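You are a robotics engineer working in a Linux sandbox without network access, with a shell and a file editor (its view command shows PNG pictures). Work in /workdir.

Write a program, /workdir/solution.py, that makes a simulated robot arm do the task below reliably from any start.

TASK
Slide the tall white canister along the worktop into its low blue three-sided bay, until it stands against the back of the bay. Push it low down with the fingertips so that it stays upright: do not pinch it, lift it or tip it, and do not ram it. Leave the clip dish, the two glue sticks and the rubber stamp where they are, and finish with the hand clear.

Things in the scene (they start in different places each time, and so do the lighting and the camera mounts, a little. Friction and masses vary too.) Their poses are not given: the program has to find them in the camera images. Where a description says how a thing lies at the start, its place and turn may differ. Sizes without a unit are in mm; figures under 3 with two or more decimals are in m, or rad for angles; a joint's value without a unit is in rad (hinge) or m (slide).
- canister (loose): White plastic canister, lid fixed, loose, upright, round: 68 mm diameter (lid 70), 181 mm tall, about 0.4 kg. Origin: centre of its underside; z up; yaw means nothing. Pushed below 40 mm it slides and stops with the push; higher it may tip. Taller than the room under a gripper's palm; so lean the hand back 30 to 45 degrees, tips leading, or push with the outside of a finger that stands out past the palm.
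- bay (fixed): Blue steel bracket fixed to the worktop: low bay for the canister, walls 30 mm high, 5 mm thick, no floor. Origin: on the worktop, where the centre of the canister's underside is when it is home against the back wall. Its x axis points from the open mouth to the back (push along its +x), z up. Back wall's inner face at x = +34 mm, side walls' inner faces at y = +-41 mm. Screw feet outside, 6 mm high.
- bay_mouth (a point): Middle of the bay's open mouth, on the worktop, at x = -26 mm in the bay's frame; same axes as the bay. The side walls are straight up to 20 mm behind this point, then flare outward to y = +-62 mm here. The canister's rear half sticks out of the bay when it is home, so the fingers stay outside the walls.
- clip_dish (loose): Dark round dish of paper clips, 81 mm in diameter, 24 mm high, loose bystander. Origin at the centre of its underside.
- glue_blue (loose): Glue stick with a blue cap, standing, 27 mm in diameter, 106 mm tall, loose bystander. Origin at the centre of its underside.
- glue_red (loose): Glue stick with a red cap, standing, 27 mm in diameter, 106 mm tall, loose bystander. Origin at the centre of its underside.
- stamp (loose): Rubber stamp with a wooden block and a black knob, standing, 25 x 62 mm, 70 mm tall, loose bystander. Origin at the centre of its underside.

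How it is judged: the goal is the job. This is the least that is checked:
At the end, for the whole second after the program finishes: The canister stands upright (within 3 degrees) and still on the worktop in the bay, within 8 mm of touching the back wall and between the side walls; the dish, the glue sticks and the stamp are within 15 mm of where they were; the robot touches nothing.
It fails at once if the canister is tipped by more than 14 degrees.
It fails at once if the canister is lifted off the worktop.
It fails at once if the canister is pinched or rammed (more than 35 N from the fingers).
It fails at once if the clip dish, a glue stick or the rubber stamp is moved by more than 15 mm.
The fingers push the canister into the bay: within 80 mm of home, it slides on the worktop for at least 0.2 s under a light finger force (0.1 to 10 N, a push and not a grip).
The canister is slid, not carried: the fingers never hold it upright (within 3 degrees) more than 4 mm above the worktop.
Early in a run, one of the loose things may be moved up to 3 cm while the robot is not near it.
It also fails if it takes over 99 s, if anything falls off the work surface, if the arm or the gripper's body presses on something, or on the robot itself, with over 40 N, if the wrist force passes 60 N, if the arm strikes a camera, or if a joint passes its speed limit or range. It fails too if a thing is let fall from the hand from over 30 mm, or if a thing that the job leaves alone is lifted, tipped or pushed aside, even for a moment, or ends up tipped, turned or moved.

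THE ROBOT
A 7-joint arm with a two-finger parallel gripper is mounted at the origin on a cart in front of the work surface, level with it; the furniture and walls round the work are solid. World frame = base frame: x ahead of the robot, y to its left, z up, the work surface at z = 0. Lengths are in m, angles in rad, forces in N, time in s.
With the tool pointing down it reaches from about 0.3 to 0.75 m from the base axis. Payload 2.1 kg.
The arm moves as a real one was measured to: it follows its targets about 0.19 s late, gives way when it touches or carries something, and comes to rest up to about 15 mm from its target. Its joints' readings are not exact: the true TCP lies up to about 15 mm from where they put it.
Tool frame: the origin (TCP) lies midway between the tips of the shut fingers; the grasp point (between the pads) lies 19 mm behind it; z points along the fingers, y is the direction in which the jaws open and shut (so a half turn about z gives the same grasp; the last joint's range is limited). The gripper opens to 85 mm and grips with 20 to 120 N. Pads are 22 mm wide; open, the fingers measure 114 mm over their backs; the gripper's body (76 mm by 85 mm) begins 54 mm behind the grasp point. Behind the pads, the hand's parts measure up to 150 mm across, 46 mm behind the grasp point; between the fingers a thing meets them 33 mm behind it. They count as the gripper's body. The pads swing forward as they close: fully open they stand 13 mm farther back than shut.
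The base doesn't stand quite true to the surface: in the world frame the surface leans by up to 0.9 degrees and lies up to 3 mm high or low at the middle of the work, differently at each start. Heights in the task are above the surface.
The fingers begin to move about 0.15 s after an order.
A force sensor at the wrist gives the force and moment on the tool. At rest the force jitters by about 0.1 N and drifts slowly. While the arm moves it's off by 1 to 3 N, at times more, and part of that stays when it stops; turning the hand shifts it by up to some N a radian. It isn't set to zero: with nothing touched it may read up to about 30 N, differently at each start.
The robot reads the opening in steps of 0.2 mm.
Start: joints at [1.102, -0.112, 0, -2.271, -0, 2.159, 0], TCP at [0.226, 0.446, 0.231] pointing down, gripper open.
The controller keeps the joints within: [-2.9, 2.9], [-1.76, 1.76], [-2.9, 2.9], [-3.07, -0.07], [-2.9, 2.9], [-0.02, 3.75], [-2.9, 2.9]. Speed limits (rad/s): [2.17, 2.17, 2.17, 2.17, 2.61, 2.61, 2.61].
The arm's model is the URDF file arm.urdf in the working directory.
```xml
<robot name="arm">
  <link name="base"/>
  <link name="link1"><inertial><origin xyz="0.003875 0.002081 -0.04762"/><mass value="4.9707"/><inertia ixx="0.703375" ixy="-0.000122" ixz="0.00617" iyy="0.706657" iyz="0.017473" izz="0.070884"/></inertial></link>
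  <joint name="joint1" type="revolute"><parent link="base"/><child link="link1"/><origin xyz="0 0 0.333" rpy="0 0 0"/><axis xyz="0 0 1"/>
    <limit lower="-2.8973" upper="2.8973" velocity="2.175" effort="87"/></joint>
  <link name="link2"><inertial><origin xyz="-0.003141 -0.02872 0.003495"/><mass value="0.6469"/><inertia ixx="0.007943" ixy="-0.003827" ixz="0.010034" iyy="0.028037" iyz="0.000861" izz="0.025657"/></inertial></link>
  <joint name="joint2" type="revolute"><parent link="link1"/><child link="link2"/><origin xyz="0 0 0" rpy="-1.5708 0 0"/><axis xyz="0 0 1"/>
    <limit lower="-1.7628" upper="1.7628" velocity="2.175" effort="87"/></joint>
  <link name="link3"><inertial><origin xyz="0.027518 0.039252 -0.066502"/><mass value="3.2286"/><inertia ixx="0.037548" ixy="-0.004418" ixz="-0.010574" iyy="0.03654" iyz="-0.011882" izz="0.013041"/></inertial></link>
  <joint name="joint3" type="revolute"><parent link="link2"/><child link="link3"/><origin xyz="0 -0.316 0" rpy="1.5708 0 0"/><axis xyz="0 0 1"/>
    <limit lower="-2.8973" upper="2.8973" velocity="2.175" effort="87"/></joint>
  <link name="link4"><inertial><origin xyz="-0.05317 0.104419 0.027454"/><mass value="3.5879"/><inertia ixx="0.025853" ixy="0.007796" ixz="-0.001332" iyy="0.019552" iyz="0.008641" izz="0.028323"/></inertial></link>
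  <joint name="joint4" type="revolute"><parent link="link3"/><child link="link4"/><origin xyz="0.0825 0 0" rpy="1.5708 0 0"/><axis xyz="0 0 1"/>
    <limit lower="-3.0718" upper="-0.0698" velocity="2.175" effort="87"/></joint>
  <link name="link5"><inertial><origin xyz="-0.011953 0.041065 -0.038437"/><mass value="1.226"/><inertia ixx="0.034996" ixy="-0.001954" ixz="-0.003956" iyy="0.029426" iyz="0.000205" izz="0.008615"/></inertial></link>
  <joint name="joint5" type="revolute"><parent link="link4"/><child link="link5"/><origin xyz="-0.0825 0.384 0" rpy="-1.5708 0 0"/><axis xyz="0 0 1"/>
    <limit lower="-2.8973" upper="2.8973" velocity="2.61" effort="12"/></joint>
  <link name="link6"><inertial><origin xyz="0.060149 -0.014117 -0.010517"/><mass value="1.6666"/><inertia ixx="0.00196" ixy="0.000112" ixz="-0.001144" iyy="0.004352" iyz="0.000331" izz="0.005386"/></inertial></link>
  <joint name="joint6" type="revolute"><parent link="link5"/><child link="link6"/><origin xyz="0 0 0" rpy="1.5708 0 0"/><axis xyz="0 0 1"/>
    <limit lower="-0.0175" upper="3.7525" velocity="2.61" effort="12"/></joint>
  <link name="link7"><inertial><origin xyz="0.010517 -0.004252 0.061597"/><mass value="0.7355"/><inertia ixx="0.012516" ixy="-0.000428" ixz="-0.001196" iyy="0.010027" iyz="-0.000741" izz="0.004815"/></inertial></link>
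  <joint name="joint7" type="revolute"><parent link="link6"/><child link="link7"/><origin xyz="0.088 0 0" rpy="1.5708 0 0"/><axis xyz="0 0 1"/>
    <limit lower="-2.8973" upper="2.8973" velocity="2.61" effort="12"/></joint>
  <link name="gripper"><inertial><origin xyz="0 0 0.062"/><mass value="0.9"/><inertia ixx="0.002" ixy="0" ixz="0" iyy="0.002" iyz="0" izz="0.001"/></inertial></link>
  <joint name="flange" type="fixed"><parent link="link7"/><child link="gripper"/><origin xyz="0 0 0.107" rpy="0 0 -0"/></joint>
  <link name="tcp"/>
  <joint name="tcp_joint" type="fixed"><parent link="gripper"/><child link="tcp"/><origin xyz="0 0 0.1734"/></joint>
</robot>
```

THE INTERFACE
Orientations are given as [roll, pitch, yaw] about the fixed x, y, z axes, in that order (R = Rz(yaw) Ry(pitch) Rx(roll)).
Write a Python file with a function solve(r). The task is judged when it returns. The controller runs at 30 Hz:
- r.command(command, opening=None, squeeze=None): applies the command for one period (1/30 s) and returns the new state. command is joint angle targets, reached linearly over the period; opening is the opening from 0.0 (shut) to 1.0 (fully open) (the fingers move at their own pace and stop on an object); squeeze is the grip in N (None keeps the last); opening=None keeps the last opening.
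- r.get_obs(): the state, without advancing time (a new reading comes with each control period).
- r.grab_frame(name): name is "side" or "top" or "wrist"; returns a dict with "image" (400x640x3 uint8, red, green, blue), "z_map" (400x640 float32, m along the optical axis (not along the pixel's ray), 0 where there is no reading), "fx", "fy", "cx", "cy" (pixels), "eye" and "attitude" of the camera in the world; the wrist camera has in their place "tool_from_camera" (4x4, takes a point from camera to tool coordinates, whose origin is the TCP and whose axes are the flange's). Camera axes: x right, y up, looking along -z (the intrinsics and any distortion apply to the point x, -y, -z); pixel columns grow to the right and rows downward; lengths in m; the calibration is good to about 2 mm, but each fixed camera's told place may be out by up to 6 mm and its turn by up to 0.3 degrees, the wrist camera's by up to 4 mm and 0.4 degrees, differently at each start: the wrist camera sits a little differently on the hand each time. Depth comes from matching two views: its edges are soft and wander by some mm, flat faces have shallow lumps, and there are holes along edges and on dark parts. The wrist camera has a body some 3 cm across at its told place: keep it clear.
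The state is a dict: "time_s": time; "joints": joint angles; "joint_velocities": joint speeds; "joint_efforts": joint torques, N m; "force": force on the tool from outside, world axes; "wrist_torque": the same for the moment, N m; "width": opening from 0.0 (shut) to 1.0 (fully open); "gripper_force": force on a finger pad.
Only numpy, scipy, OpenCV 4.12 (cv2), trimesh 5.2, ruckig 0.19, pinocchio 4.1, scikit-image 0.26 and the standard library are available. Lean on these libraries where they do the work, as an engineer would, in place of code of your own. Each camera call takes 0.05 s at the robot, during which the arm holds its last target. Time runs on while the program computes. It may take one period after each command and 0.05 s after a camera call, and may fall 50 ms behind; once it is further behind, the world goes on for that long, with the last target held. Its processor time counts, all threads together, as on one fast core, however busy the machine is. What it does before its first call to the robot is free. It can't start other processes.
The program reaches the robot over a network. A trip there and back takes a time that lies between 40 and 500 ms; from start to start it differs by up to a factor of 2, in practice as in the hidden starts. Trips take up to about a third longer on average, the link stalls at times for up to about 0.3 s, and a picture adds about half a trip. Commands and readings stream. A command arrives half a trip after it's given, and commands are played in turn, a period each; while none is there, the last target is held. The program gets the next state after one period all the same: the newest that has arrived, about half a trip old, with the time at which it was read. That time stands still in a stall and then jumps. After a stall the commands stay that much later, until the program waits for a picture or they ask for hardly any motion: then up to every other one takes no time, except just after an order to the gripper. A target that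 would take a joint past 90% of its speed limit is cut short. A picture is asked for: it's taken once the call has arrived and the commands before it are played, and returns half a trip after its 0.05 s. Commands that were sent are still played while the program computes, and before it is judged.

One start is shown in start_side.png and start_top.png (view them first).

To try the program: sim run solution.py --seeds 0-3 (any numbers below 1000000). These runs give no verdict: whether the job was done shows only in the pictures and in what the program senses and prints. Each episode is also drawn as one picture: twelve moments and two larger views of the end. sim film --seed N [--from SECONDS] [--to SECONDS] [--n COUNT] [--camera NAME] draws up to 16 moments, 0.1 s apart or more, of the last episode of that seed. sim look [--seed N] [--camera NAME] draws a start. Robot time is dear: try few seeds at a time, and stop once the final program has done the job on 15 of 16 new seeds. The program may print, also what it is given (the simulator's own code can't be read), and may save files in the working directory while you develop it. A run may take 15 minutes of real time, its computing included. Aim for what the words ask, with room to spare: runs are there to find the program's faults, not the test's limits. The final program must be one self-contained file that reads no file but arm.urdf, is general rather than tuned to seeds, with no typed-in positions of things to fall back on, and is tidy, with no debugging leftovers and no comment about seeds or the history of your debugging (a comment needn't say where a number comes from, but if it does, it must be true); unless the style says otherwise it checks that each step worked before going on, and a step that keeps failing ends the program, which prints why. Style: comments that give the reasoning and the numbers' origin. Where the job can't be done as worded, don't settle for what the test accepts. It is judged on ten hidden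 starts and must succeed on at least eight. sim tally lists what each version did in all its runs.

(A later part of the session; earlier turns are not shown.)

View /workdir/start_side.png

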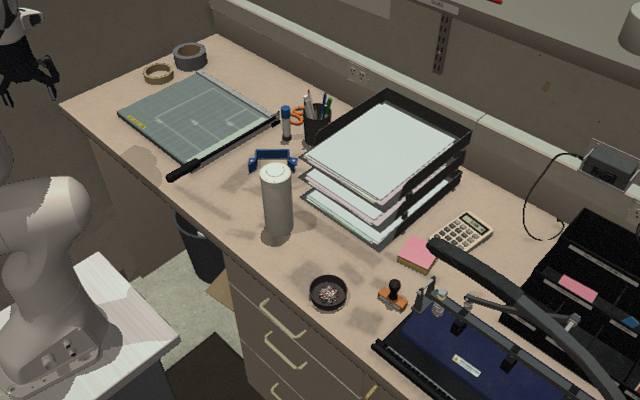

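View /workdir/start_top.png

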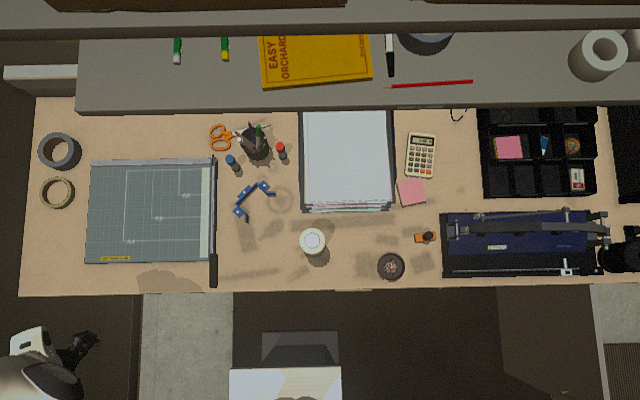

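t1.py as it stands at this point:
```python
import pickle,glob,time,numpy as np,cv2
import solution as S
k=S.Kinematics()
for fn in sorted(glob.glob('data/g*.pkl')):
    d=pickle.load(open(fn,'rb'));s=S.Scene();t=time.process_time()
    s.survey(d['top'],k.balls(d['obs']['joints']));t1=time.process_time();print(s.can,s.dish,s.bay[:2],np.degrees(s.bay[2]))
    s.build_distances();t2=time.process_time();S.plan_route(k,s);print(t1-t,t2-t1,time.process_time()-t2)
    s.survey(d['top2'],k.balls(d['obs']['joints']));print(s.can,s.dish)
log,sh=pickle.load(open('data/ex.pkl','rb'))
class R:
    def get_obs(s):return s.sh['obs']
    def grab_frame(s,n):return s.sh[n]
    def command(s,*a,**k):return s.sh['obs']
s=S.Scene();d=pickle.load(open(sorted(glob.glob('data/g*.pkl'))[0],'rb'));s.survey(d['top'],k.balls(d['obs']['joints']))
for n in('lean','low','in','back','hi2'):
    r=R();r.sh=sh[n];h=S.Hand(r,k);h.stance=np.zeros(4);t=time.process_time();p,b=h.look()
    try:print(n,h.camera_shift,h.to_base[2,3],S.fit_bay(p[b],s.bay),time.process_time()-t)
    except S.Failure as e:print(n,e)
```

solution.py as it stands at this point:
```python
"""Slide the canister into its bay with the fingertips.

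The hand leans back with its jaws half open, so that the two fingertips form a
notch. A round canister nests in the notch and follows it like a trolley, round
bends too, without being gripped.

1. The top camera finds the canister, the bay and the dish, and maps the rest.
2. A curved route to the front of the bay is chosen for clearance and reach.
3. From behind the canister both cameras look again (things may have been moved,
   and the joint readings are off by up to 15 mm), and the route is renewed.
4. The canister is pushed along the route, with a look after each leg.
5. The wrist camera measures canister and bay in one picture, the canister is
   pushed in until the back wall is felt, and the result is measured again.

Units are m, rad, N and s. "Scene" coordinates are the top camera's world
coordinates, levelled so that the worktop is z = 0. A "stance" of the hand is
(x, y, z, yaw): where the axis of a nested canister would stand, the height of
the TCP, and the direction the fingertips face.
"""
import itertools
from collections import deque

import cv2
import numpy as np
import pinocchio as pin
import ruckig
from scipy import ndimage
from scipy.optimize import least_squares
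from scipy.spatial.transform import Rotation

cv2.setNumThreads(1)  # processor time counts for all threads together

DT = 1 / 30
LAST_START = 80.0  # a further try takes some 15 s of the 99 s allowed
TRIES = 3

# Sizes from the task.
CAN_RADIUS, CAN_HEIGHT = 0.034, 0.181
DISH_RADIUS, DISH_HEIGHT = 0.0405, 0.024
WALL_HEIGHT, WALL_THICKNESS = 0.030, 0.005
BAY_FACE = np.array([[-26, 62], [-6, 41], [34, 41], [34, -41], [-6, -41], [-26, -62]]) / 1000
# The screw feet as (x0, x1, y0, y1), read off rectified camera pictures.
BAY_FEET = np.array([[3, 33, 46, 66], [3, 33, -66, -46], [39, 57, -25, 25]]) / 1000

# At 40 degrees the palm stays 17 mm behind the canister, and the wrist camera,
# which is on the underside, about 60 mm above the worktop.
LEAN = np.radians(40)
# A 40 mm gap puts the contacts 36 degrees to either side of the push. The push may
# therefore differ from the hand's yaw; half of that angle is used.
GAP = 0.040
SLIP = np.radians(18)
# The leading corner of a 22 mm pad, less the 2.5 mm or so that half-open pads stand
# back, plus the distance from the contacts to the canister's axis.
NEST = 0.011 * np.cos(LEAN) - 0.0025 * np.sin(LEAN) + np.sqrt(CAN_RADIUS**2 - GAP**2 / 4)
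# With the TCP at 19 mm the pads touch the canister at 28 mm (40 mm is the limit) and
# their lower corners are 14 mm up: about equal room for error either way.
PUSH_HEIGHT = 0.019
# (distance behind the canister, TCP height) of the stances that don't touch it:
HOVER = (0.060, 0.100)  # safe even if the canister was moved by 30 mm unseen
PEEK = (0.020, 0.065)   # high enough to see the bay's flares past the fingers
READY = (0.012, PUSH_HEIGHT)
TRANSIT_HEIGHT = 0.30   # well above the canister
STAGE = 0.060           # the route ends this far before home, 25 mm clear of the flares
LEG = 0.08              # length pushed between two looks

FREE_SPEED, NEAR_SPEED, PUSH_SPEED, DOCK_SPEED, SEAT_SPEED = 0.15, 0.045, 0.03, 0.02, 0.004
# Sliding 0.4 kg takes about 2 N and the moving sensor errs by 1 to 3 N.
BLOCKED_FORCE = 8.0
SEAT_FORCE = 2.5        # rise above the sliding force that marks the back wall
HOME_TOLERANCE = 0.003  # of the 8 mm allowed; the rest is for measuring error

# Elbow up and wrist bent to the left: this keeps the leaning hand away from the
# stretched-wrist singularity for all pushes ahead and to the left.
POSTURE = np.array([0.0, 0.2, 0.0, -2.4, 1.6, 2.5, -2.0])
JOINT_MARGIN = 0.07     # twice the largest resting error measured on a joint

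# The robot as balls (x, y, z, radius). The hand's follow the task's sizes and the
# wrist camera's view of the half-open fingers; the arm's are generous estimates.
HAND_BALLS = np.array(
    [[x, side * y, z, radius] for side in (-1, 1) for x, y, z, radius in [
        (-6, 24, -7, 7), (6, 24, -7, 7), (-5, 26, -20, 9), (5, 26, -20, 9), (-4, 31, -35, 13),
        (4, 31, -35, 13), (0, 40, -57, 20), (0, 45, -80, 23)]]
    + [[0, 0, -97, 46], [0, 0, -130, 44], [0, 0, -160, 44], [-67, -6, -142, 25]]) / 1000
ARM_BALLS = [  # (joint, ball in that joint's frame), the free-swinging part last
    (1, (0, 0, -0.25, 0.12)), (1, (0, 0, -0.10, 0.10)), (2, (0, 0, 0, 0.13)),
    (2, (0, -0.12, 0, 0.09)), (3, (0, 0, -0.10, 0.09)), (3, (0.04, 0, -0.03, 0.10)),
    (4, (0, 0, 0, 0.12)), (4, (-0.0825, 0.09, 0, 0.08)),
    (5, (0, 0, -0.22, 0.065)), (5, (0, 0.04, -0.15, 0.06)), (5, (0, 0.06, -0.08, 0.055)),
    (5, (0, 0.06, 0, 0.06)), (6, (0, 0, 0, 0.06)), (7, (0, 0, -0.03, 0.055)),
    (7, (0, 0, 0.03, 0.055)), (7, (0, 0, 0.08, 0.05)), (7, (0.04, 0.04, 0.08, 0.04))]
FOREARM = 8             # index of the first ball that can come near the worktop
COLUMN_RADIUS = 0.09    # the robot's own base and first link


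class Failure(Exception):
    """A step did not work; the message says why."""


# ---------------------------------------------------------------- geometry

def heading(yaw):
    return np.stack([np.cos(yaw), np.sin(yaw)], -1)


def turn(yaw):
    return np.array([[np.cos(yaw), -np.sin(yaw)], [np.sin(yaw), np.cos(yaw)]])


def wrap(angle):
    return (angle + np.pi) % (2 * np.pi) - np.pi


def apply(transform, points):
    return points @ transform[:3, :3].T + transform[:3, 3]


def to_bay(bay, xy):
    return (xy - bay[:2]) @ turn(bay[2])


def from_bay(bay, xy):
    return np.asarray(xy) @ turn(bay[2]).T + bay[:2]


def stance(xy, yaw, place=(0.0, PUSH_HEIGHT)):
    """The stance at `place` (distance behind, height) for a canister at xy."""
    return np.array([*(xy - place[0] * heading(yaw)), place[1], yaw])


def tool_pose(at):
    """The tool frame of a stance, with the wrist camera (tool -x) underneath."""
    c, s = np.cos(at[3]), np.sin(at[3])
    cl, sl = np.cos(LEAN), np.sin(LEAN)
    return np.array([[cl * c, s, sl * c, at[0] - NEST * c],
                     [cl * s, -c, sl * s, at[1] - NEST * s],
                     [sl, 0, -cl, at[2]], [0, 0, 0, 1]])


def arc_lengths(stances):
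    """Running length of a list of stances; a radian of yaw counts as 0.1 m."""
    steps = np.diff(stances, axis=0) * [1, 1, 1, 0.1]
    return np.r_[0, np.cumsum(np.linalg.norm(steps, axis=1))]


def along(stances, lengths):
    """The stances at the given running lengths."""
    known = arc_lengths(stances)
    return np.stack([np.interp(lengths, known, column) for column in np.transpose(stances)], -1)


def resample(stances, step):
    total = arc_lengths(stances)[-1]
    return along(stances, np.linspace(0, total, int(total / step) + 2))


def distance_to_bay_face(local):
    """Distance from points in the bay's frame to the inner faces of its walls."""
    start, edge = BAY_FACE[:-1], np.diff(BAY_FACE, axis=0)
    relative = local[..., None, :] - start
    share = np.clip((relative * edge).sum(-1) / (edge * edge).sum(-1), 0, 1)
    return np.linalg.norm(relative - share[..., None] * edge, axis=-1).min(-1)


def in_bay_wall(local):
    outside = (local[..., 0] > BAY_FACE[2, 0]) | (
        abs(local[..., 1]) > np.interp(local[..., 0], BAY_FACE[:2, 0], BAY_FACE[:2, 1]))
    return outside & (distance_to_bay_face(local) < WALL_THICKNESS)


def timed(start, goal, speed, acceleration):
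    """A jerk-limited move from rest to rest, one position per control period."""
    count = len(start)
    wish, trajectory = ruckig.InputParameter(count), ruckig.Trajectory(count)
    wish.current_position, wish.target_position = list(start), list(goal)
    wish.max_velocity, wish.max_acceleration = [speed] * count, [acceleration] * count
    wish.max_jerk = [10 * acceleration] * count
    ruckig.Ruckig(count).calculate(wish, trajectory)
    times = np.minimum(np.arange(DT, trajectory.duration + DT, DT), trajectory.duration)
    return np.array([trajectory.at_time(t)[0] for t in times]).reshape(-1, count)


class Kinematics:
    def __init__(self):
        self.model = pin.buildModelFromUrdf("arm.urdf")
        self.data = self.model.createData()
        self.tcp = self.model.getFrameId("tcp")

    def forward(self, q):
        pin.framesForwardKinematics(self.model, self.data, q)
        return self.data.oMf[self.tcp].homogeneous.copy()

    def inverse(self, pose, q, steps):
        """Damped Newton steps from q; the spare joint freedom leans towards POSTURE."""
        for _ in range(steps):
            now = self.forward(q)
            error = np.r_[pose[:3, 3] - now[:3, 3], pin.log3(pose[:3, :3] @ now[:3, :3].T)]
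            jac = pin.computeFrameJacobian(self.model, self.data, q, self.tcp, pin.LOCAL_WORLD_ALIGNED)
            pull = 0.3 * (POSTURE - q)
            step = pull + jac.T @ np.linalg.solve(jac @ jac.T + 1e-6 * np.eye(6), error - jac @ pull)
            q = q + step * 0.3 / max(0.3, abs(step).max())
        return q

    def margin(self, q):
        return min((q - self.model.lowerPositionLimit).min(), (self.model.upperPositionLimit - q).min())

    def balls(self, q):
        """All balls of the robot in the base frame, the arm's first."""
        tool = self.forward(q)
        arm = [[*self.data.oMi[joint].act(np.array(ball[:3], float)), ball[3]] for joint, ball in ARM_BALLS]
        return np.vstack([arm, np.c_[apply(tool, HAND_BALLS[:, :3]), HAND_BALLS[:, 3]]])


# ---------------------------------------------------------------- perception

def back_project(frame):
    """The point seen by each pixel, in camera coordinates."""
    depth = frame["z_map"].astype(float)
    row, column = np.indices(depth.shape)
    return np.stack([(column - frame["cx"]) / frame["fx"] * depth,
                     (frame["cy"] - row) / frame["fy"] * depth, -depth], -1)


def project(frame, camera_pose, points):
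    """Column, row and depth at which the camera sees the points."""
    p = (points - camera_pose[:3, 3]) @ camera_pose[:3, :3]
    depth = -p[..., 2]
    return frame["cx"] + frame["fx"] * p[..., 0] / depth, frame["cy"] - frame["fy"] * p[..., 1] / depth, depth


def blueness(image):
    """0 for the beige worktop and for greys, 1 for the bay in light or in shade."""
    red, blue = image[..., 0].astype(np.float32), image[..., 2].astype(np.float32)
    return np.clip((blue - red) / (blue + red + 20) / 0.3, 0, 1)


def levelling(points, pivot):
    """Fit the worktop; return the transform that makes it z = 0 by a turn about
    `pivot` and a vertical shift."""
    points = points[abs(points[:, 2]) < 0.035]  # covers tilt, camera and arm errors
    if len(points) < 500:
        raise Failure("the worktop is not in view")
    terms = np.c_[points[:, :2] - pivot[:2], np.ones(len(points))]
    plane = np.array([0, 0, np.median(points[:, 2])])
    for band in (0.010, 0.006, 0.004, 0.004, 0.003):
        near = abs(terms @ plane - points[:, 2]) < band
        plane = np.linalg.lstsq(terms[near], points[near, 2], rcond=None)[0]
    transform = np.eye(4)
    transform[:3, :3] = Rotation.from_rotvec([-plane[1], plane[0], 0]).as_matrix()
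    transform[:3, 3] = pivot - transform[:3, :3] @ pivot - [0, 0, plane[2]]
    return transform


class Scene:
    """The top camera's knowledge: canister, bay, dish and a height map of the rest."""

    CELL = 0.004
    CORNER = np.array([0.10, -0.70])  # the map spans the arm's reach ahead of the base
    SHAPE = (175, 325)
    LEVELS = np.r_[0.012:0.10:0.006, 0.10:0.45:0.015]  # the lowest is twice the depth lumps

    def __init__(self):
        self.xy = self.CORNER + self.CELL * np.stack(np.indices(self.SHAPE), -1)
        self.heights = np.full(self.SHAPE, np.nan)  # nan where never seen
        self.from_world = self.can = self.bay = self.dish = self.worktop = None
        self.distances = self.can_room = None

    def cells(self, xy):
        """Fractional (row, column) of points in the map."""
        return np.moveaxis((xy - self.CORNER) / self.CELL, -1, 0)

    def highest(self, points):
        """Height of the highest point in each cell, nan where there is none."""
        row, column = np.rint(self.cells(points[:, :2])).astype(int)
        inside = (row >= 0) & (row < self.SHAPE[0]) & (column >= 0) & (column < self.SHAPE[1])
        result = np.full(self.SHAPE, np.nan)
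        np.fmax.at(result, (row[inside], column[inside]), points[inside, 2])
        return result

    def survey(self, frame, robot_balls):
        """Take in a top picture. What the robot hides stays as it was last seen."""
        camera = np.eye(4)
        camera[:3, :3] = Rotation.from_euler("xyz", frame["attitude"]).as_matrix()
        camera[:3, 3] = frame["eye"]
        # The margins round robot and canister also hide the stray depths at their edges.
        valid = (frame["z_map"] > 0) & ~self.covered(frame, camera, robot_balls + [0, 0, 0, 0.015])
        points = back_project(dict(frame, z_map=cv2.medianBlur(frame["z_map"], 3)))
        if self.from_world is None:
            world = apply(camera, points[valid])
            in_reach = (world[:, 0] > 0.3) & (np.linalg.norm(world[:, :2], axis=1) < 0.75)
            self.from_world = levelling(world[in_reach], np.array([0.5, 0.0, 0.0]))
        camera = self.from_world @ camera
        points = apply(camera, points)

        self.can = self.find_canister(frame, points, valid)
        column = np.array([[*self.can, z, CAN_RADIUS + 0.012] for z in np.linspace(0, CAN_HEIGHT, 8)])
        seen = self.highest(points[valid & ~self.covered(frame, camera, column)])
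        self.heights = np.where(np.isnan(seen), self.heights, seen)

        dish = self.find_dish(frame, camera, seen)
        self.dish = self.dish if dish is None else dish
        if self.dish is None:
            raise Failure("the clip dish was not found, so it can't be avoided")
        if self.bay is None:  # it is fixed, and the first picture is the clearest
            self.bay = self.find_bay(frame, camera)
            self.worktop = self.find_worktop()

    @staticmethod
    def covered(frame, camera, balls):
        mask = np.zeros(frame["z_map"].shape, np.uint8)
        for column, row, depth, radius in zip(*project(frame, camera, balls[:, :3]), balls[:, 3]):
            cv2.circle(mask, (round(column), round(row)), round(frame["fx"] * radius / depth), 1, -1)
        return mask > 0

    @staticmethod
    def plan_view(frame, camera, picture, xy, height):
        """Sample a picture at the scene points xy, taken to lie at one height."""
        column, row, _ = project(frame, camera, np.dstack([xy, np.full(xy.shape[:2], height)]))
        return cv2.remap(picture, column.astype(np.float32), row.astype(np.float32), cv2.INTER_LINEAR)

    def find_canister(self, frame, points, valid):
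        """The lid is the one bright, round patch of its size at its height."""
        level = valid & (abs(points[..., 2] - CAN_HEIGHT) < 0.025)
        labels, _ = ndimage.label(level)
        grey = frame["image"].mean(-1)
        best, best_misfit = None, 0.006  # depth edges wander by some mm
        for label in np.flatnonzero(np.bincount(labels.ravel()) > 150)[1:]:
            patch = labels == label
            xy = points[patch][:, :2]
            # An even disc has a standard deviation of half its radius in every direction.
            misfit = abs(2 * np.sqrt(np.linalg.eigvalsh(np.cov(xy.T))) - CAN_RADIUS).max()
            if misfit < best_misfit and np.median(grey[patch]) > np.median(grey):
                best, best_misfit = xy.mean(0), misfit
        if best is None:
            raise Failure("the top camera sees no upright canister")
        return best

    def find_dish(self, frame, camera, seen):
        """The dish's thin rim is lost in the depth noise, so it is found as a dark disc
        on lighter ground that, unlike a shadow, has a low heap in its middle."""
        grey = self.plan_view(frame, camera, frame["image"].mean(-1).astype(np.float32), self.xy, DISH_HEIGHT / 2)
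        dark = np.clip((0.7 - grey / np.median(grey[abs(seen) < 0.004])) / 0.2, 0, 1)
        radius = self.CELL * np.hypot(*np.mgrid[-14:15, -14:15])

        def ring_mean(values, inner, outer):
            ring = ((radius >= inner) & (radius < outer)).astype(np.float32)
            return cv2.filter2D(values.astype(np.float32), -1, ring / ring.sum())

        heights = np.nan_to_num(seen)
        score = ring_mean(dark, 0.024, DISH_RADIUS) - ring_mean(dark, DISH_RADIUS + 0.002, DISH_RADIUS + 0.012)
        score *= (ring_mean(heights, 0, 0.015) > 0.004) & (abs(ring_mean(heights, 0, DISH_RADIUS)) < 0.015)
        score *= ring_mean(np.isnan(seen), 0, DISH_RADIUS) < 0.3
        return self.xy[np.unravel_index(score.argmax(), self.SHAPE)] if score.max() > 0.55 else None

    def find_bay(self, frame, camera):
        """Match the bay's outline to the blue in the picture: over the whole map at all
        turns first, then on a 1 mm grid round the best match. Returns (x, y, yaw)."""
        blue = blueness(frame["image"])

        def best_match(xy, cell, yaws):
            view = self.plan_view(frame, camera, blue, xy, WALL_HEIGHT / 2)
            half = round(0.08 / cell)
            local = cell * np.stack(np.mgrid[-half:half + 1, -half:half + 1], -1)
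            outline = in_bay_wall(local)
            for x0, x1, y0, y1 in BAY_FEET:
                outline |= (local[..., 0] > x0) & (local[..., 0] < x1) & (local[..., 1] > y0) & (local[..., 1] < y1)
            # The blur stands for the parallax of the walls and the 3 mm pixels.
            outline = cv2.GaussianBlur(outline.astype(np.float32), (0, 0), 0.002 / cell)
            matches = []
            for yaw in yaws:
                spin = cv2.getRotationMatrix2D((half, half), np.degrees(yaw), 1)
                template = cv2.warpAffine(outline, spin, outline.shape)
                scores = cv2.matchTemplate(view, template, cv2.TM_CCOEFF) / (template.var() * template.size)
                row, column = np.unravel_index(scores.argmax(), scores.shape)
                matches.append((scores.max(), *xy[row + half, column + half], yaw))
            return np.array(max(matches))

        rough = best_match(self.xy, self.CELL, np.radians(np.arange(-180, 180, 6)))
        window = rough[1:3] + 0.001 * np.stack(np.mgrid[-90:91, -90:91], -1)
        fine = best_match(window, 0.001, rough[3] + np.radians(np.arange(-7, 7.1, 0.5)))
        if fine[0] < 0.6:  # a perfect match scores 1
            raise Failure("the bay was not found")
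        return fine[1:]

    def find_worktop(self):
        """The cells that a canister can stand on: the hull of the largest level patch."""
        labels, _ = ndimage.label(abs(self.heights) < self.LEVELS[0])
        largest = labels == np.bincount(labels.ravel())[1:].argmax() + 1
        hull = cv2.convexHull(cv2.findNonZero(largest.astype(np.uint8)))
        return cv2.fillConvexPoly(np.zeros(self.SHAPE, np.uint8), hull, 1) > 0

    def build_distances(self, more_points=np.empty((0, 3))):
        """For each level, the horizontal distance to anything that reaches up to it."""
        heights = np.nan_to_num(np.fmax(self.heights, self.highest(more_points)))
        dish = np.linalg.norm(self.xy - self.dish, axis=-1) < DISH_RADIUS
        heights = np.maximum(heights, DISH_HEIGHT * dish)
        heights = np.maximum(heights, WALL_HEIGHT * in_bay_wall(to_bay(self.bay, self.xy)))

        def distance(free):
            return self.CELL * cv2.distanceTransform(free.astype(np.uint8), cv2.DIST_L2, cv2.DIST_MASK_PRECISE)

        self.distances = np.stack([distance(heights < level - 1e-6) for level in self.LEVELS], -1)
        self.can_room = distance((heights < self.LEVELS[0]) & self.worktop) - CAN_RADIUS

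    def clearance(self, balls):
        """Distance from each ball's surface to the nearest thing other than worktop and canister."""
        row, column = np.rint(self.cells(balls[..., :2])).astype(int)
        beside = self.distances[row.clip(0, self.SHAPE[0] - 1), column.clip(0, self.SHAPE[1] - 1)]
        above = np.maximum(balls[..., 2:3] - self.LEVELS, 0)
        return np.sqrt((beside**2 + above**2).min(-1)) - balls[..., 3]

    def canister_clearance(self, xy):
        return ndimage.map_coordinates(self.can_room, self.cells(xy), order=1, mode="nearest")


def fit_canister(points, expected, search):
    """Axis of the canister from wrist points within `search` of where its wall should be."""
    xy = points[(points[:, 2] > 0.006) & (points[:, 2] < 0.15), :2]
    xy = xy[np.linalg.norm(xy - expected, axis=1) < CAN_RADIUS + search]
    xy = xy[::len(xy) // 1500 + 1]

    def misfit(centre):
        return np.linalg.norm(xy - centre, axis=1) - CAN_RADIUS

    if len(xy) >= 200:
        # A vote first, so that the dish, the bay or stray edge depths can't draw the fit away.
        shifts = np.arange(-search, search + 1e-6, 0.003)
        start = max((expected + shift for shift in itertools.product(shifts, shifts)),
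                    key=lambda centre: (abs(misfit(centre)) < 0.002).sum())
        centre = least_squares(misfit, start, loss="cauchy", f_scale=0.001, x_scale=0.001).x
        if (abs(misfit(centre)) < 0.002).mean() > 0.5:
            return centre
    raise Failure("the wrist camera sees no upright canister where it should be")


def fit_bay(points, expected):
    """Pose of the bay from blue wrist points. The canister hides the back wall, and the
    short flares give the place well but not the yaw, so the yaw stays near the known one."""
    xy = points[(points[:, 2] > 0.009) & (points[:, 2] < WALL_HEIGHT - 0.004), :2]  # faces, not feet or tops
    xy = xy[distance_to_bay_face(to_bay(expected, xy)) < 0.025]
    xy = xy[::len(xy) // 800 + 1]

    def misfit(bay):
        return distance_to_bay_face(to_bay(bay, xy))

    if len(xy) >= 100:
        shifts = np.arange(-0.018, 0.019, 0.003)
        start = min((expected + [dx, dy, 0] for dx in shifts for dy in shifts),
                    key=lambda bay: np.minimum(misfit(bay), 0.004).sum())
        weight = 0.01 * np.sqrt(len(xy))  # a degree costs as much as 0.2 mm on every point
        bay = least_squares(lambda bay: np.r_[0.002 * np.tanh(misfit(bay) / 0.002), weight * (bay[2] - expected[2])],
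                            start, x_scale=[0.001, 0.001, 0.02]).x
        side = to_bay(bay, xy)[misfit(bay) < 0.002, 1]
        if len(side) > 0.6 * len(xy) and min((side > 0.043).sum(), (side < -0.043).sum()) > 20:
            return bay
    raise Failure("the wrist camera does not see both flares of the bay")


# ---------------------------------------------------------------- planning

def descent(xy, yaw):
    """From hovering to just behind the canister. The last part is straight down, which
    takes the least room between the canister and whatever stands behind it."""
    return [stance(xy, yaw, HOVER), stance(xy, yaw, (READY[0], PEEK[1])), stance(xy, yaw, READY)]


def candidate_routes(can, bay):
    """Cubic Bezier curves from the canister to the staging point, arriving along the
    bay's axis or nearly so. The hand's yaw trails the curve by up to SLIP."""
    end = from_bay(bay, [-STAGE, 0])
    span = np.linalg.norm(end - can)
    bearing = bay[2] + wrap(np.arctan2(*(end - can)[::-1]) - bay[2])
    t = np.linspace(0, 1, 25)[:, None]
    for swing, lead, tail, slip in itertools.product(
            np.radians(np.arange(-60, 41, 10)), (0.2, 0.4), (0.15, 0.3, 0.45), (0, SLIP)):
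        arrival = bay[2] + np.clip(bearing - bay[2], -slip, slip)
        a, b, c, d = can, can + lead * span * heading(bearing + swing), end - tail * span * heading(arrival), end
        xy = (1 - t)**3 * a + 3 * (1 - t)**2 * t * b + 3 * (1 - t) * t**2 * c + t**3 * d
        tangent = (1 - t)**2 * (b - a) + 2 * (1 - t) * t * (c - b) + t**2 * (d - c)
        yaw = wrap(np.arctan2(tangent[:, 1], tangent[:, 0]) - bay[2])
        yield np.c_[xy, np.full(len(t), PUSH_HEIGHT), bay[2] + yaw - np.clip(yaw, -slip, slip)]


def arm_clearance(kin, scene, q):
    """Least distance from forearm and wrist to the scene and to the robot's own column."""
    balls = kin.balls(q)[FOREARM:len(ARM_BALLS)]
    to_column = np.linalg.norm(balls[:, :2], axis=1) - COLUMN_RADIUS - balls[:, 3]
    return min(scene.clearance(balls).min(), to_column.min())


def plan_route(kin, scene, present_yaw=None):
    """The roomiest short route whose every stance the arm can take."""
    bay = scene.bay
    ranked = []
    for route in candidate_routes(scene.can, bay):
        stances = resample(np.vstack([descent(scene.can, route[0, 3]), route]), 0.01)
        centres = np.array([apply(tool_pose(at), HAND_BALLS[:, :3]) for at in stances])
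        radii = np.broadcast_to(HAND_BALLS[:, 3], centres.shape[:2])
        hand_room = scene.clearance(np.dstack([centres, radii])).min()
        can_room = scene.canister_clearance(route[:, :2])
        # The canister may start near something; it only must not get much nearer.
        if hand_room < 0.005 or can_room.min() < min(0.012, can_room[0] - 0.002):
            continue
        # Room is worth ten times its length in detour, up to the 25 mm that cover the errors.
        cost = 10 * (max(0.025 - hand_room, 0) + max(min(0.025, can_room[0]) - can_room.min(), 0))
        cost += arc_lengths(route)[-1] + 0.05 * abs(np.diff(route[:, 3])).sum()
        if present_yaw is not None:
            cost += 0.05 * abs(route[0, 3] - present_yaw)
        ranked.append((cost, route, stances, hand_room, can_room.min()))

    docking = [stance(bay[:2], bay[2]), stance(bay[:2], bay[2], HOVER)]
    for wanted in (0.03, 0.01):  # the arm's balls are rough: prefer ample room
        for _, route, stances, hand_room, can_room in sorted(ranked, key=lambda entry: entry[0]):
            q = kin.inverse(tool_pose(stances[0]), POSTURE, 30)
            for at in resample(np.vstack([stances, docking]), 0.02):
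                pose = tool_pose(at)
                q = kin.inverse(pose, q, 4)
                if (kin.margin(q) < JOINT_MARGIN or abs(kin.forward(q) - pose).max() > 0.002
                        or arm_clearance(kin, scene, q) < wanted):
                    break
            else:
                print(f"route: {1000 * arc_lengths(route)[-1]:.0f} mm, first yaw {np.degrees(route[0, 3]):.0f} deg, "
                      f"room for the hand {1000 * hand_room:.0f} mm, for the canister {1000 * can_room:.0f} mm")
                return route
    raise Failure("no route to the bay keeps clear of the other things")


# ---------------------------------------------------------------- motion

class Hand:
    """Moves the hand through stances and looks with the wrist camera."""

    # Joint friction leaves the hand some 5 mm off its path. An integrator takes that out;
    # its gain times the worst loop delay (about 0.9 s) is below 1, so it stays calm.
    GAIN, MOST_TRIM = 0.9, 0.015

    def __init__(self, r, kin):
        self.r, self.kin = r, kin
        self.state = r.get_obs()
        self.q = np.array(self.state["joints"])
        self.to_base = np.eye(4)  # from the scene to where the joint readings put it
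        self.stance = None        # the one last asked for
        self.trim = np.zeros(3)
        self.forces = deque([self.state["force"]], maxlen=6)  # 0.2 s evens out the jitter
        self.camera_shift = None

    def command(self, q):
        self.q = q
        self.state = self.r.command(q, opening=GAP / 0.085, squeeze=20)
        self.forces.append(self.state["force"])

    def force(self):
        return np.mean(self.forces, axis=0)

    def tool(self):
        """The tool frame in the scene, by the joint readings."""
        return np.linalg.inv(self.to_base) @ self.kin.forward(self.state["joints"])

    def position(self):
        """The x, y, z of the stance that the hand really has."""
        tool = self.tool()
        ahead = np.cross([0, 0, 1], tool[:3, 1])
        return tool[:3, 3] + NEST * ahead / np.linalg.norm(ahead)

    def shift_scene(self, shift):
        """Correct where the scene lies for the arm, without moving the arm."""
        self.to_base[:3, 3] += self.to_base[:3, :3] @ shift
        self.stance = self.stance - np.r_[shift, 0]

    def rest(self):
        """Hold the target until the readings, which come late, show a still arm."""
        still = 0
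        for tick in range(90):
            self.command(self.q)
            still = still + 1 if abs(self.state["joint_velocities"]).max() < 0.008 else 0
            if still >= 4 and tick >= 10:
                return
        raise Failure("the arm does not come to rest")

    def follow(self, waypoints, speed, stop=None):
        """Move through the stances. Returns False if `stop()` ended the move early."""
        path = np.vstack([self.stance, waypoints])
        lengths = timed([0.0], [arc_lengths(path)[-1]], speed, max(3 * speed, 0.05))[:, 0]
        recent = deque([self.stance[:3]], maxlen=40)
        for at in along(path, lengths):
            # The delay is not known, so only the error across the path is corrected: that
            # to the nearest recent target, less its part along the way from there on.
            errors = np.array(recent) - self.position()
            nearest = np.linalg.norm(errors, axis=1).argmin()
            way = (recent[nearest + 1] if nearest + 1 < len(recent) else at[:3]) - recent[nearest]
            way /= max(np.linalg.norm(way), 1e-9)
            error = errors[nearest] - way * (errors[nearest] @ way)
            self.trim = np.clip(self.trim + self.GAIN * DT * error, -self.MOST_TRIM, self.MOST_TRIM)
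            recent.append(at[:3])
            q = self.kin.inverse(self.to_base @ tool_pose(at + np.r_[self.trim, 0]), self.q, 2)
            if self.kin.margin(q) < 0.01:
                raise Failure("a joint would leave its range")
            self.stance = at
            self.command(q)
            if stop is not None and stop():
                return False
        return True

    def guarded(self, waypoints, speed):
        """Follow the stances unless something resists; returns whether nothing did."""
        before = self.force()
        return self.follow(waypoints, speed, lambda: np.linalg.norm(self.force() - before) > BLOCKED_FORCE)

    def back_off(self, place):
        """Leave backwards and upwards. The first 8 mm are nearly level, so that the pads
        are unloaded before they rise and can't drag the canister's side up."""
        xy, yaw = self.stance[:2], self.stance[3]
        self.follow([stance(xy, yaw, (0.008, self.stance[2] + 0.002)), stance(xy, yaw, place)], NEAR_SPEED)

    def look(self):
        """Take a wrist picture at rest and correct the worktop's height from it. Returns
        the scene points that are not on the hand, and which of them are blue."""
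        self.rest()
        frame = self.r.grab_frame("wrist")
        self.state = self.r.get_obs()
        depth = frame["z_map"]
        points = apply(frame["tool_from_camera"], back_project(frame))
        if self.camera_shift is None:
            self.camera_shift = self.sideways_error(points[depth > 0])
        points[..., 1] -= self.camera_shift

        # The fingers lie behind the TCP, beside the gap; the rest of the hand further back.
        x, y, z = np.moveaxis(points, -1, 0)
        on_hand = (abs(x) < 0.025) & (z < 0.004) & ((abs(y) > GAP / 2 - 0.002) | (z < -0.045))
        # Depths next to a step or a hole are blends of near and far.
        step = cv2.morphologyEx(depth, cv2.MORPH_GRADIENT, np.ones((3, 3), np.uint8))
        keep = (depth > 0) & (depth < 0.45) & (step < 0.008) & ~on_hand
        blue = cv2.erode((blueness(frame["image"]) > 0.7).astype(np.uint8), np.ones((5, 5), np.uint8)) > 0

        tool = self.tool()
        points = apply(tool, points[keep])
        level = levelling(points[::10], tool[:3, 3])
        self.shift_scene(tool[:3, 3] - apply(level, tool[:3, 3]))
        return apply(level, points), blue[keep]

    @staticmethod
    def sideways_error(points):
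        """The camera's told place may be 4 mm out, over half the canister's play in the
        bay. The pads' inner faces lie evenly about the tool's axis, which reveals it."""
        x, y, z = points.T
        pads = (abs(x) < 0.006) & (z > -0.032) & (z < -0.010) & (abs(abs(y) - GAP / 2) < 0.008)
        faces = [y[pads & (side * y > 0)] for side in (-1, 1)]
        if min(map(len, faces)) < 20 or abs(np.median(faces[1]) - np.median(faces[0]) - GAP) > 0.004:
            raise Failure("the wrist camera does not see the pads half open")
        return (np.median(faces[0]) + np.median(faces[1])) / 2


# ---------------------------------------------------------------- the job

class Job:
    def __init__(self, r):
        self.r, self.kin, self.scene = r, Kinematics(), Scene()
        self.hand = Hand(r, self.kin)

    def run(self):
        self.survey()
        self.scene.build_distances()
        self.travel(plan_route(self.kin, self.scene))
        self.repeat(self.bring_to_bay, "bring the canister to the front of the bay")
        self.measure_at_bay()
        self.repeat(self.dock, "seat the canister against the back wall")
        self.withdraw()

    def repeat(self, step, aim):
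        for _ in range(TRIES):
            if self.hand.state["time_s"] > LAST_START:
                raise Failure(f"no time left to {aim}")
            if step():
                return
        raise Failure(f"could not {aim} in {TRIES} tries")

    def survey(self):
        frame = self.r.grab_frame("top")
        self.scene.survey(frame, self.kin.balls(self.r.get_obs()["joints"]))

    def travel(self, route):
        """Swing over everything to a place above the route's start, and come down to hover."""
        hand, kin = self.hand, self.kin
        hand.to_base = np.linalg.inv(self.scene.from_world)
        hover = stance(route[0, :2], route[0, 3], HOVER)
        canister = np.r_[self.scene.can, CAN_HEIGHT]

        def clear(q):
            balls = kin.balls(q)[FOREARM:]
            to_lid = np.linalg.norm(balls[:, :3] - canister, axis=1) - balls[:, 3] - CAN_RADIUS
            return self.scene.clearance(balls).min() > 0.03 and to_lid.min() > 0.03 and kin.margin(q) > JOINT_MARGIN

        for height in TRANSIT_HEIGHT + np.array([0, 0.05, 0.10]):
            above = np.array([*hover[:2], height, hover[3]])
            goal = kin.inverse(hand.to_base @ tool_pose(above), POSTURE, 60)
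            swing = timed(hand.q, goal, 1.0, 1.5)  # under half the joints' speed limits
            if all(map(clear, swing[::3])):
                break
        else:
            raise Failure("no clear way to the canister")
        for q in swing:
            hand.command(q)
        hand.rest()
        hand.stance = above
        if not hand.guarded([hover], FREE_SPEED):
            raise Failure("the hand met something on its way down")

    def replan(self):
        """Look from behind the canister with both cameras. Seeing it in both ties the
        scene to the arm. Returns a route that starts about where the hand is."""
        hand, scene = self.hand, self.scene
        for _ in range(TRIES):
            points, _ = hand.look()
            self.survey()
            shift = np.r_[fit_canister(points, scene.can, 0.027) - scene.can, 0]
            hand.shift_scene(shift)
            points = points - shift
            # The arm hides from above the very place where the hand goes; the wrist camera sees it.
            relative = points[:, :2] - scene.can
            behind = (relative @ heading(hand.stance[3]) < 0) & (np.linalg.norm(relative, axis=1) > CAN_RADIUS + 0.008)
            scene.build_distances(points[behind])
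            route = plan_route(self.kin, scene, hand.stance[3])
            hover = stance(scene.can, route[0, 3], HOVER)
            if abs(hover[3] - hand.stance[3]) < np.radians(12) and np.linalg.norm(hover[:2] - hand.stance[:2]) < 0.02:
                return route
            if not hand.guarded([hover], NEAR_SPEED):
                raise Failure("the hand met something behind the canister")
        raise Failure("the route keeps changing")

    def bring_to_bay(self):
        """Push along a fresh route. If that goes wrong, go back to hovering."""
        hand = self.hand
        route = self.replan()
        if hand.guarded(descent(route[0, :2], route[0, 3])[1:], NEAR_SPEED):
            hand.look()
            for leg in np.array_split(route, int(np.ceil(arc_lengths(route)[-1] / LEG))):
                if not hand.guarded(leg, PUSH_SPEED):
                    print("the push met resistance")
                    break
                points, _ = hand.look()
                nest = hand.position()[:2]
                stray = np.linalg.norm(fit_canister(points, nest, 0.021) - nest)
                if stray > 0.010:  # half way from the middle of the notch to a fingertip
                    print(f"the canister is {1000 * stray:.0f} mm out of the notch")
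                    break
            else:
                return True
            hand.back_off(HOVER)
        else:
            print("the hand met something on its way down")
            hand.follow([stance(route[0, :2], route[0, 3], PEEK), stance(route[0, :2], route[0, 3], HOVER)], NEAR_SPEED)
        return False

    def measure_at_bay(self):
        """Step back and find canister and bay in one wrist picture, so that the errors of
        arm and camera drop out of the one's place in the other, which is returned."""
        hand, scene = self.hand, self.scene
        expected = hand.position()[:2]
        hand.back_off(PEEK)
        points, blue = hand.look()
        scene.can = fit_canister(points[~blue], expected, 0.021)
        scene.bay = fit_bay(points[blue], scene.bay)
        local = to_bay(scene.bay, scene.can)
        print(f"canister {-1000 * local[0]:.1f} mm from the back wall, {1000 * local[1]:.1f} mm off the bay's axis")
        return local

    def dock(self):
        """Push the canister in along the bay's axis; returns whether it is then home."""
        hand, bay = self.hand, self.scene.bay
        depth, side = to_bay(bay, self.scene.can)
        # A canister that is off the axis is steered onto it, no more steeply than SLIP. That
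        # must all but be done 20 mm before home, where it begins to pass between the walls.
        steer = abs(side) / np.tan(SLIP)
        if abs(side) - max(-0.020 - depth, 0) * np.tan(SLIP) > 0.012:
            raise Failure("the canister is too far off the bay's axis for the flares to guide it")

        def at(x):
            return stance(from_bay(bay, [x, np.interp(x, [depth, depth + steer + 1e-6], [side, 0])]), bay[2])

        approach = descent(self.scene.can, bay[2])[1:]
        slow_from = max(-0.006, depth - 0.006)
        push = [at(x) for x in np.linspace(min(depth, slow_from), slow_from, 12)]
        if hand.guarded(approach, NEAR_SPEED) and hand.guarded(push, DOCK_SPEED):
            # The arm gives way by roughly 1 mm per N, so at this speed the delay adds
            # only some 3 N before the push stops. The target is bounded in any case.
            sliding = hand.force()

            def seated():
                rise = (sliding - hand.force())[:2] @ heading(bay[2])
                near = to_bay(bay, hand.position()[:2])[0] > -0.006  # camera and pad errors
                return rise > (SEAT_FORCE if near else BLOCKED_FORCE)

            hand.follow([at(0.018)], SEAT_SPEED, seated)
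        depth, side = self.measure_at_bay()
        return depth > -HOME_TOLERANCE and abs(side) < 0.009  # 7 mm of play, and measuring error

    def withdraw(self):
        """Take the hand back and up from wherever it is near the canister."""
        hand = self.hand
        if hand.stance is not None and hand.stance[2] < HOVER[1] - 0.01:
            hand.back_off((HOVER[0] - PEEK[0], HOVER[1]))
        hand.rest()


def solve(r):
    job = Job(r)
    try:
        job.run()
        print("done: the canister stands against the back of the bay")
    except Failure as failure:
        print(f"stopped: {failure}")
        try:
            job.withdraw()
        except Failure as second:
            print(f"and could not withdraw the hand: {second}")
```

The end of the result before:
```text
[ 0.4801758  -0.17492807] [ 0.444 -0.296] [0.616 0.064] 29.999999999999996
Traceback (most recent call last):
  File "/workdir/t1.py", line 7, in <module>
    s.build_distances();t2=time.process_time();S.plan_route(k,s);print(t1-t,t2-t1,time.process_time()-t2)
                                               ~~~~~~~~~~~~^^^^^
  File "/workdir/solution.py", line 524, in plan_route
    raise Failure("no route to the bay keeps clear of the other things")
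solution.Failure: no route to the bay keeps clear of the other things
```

```bash
cd /workdir; wc -l solution.py; cat > t2.py <<'E'
import pickle,glob,time,numpy as np,cv2
import solution as S
k=S.Kinematics();ims=[]
for fn in sorted(glob.glob('data/g*.pkl')):
    d=pickle.load(open(fn,'rb'));s=S.Scene()
    s.survey(d['top'],k.balls(d['obs']['joints']));s.build_distances()
    h=cv2.applyColorMap(np.clip(np.nan_to_num(s.heights)/.3*255,0,255).astype(np.uint8),cv2.COLORMAP_TURBO);h[np.isnan(s.heights)]=128
    h2=cv2.applyColorMap(np.clip(s.can_room/.1*255,0,255).astype(np.uint8),cv2.COLORMAP_TURBO)
    ims.append(cv2.resize(np.hstack([h[::-1,::-1],h2[::-1,::-1]]),None,fx=2.5,fy=2.5,interpolation=0))
    for route in list(S.candidate_routes(s.can,s.bay))[::24]:
        st=S.resample(np.vstack([S.descent(s.can,route[0,3]),route]),.01)
        c=np.array([S.apply(S.tool_pose(a),S.HAND_BALLS[:,:3]) for a in st]);cl=s.clearance(np.dstack([c,np.broadcast_to(S.HAND_BALLS[:,3],c.shape[:2])]))
        q=k.inverse(S.tool_pose(st[0]),S.POSTURE,30);m=[];a=[]
        for at in st:q=k.inverse(S.tool_pose(at),q,4);m.append(k.margin(q));a.append(S.arm_clearance(k,s,q))
        print(np.degrees(route[0,3]).round(),cl.min().round(3),np.unravel_index(cl.argmin(),cl.shape),s.canister_clearance(route[:,:2]).min().round(3),min(m).round(2),min(a).round(3))
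cv2.imwrite('m.png',np.vstack(ims))
E
python3 t2.py
```

View /workdir/m.png

```text
814 solution.py
8.0 -0.003 (np.int64(11), np.int64(7)) 0.028 0.24 -0.051
28.0 0.009 (np.int64(33), np.int64(15)) 0.031 0.32 -0.055
48.0 0.009 (np.int64(11), np.int64(12)) 0.032 0.32 -0.055
68.0 0.015 (np.int64(11), np.int64(12)) 0.032 0.29 -0.051
88.0 0.01 (np.int64(11), np.int64(4)) 0.032 0.21 -0.055
108.0 0.009 (np.int64(2), np.int64(15)) 0.032 0.09 -0.056
7.0 0.003 (np.int64(46), np.int64(19)) 0.032 0.21 -0.054
27.0 0.001 (np.int64(42), np.int64(19)) 0.032 0.26 -0.056
47.0 0.001 (np.int64(39), np.int64(19)) 0.032 0.26 -0.056
67.0 -0.002 (np.int64(37), np.int64(19)) 0.032 0.26 -0.054
87.0 -0.007 (np.int64(26), np.int64(7)) 0.032 0.17 -0.054
107.0 -0.014 (np.int64(28), np.int64(7)) 0.028 0.06 -0.051
-18.0 -0.014 (np.int64(24), np.int64(18)) 0.03 0.09 -0.042
2.0 -0.011 (np.int64(21), np.int64(18)) 0.03 -0.16 -0.036
22.0 -0.006 (np.int64(18), np.int64(18)) 0.03 0.08 -0.034
42.0 -0.023 (np.int64(4), np.int64(15)) 0.03 0.21 -0.036
62.0 -0.042 (np.int64(5), np.int64(16)) 0.03 0.22 -0.051
82.0 -0.035 (np.int64(15), np.int64(17)) 0.03 0.22 -0.056
```

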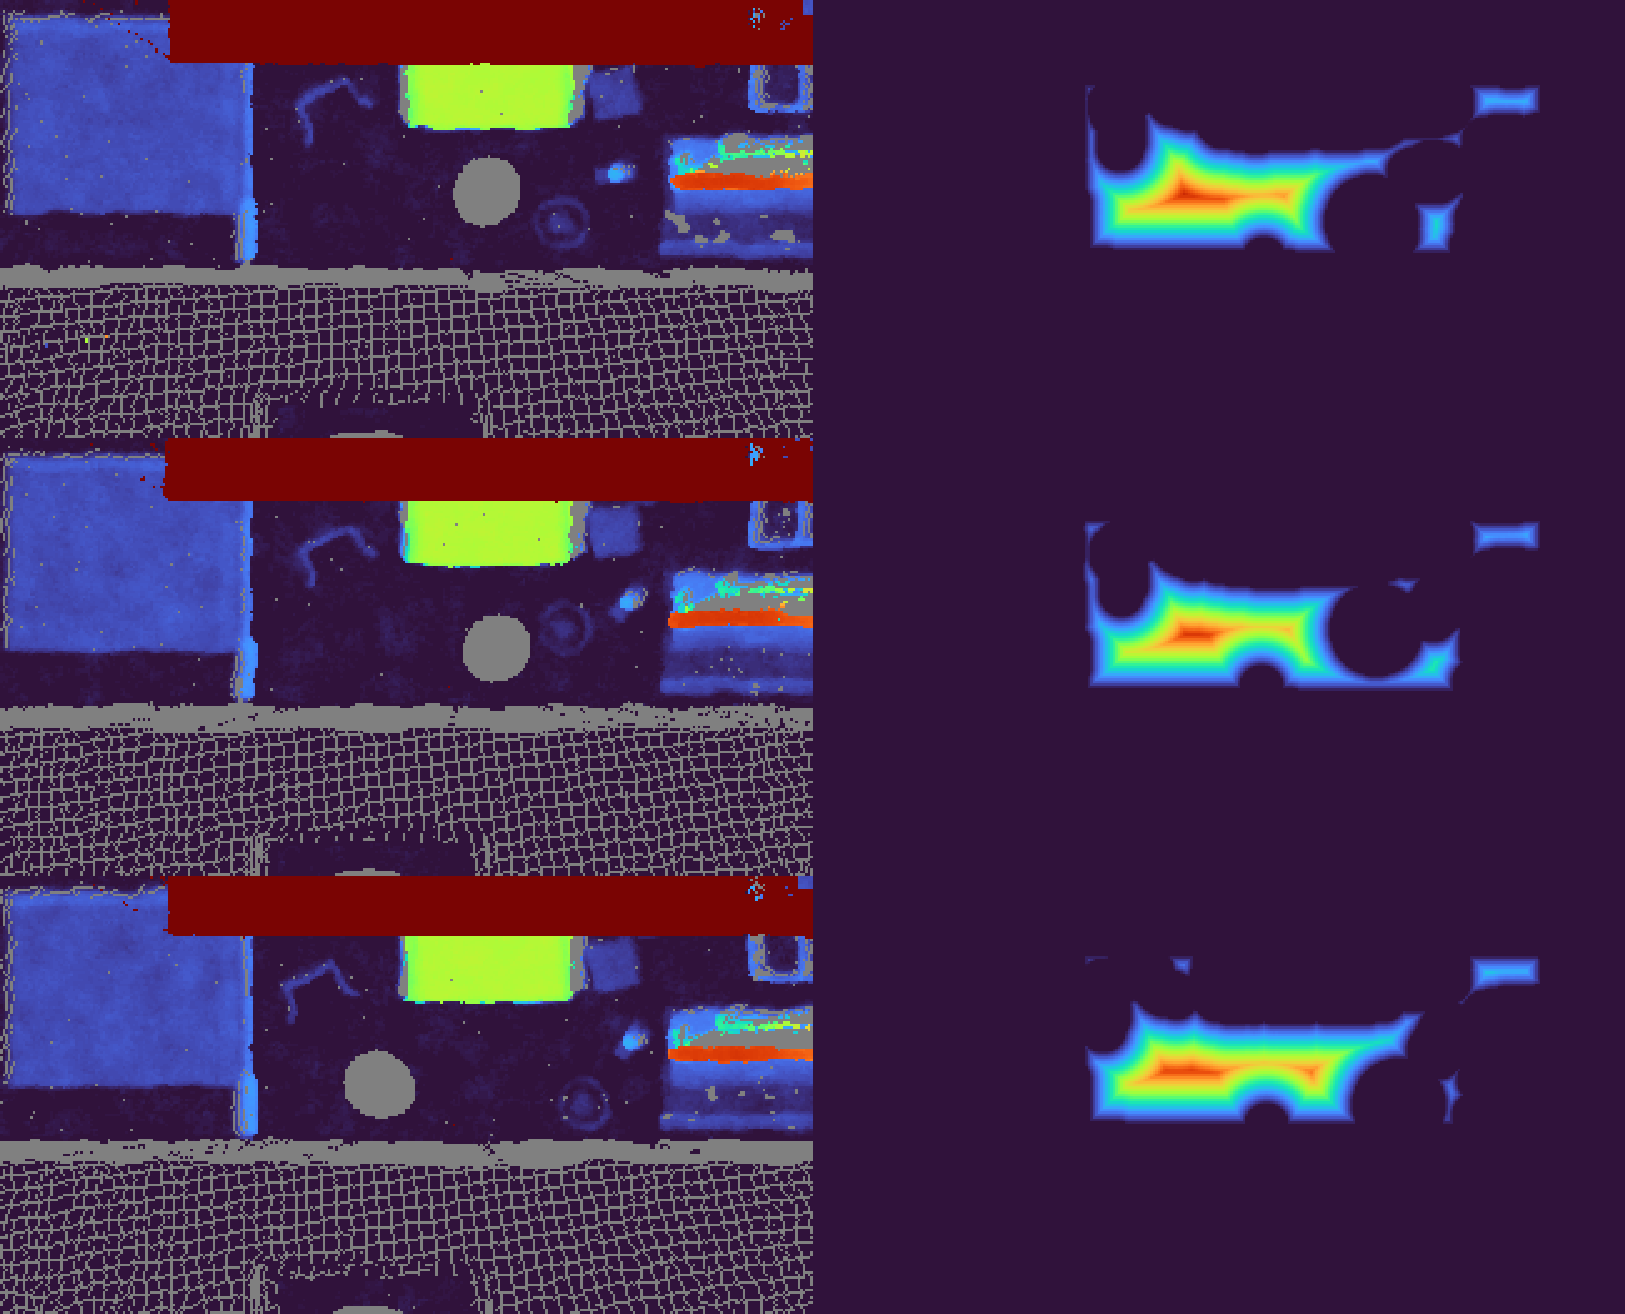

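```bash
cd /workdir; python3 - <<'E'
s=open('solution.py').read()
s=s.replace('''        # The margins round robot and canister also hide the stray depths at their edges.
        valid = (frame["z_map"] > 0) & ~self.covered(frame, camera, robot_balls + [0, 0, 0, 0.015])
        points = back_project(dict(frame, z_map=cv2.medianBlur(frame["z_map"], 3)))
''','''        depth = cv2.medianBlur(frame["z_map"], 3)
        # Depths beside a large step are blends that would hang in mid-air. The margins
        # round robot and canister hide such blends too.
        valid = (depth > 0) & (depth_step(depth) < 0.12)
        valid &= ~self.covered(frame, camera, robot_balls + [0, 0, 0, 0.015])
        points = back_project(dict(frame, z_map=depth))
''')
s=s.replace('''def project(frame''','''def depth_step(depth):
    """The spread of the readings in each pixel's 3 x 3 neighbourhood, holes left out."""
    return ndimage.maximum_filter(depth, 3) - ndimage.minimum_filter(np.where(depth > 0, depth, np.inf), 3)


def project(frame''')
s=s.replace('''        # Depths next to a step or a hole are blends of near and far.
        step = cv2.morphologyEx(depth, cv2.MORPH_GRADIENT, np.ones((3, 3), np.uint8))
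        keep = (depth > 0) & (depth < 0.45) & (step < 0.008) & ~on_hand
''','''        keep = (depth > 0) & (depth < 0.45) & (depth_step(depth) < 0.008) & ~on_hand
''')
open('solution.py','w').write(s)
E
python3 t1.py; python3 t2.py
```

```text
[ 0.48011515 -0.17510109] [ 0.444 -0.296] [0.616 0.064] 29.999999999999996
route: 240 mm, first yaw 70 deg, room for the hand 19 mm, for the canister 30 mm
0.4743840589999999 0.046242114 0.08944661300000001
[ 0.47903865 -0.17506955] [ 0.444 -0.296]
[ 0.45451269 -0.18817644] [ 0.492 -0.304] [0.602 0.058] 26.500000000000004
route: 256 mm, first yaw 49 deg, room for the hand 25 mm, for the canister 32 mm
0.4567053190000001 0.04881109699999975 0.09440204800000007
[ 0.45424704 -0.18945999] [ 0.492 -0.304]
[ 0.45674779 -0.02048287] [ 0.432 -0.34 ] [0.603 0.086] 25.000000000000004
route: 133 mm, first yaw 51 deg, room for the hand 69 mm, for the canister 30 mm
0.4545070259999999 0.046869093999999833 0.10986874700000016
[ 0.45726069 -0.02150114] [ 0.432 -0.34 ]
lean 0.0004617482459180998 0.0011283589903987867 [0.62249263 0.05370739 0.51233793] 0.23777912200000006
low the wrist camera does not see both flares of the bay
in 0.0004720948823374333 0.001575273693458952 [0.62186749 0.05564049 0.51446009] 0.35092418699999994
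back the wrist camera does not see both flares of the bay
hi2 0.00041962608236951505 0.003810300217515661 [0.62222512 0.05120375 0.51270594] 0.24714962300000032
8.0 0.005 (np.int64(36), np.int64(15)) 0.027 0.24 0.028
28.0 0.009 (np.int64(33), np.int64(15)) 0.03 0.32 0.035
48.0 0.009 (np.int64(11), np.int64(12)) 0.03 0.32 0.042
68.0 0.015 (np.int64(11), np.int64(12)) 0.03 0.29 0.05
88.0 0.01 (np.int64(11), np.int64(4)) 0.03 0.21 0.017
108.0 0.009 (np.int64(2), np.int64(15)) 0.03 0.09 0.024
7.0 0.022 (np.int64(20), np.int64(12)) 0.032 0.21 0.016
27.0 0.023 (np.int64(18), np.int64(14)) 0.032 0.26 0.051
47.0 0.022 (np.int64(14), np.int64(12)) 0.032 0.26 0.057
67.0 0.011 (np.int64(11), np.int64(12)) 0.032 0.26 0.067
87.0 0.008 (np.int64(11), np.int64(12)) 0.032 0.18 0.019
107.0 0.016 (np.int64(11), np.int64(12)) 0.032 0.06 0.003
-19.0 0.065 (np.int64(33), np.int64(9)) 0.03 0.09 0.048
1.0 0.065 (np.int64(29), np.int64(9)) 0.03 -0.16 -0.017
21.0 0.065 (np.int64(27), np.int64(9)) 0.03 0.08 -0.026
41.0 0.069 (np.int64(24), np.int64(9)) 0.03 0.21 0.02
61.0 0.069 (np.int64(26), np.int64(9)) 0.03 0.22 0.088
81.0 0.069 (np.int64(30), np.int64(9)) 0.03 0.22 0.091
```

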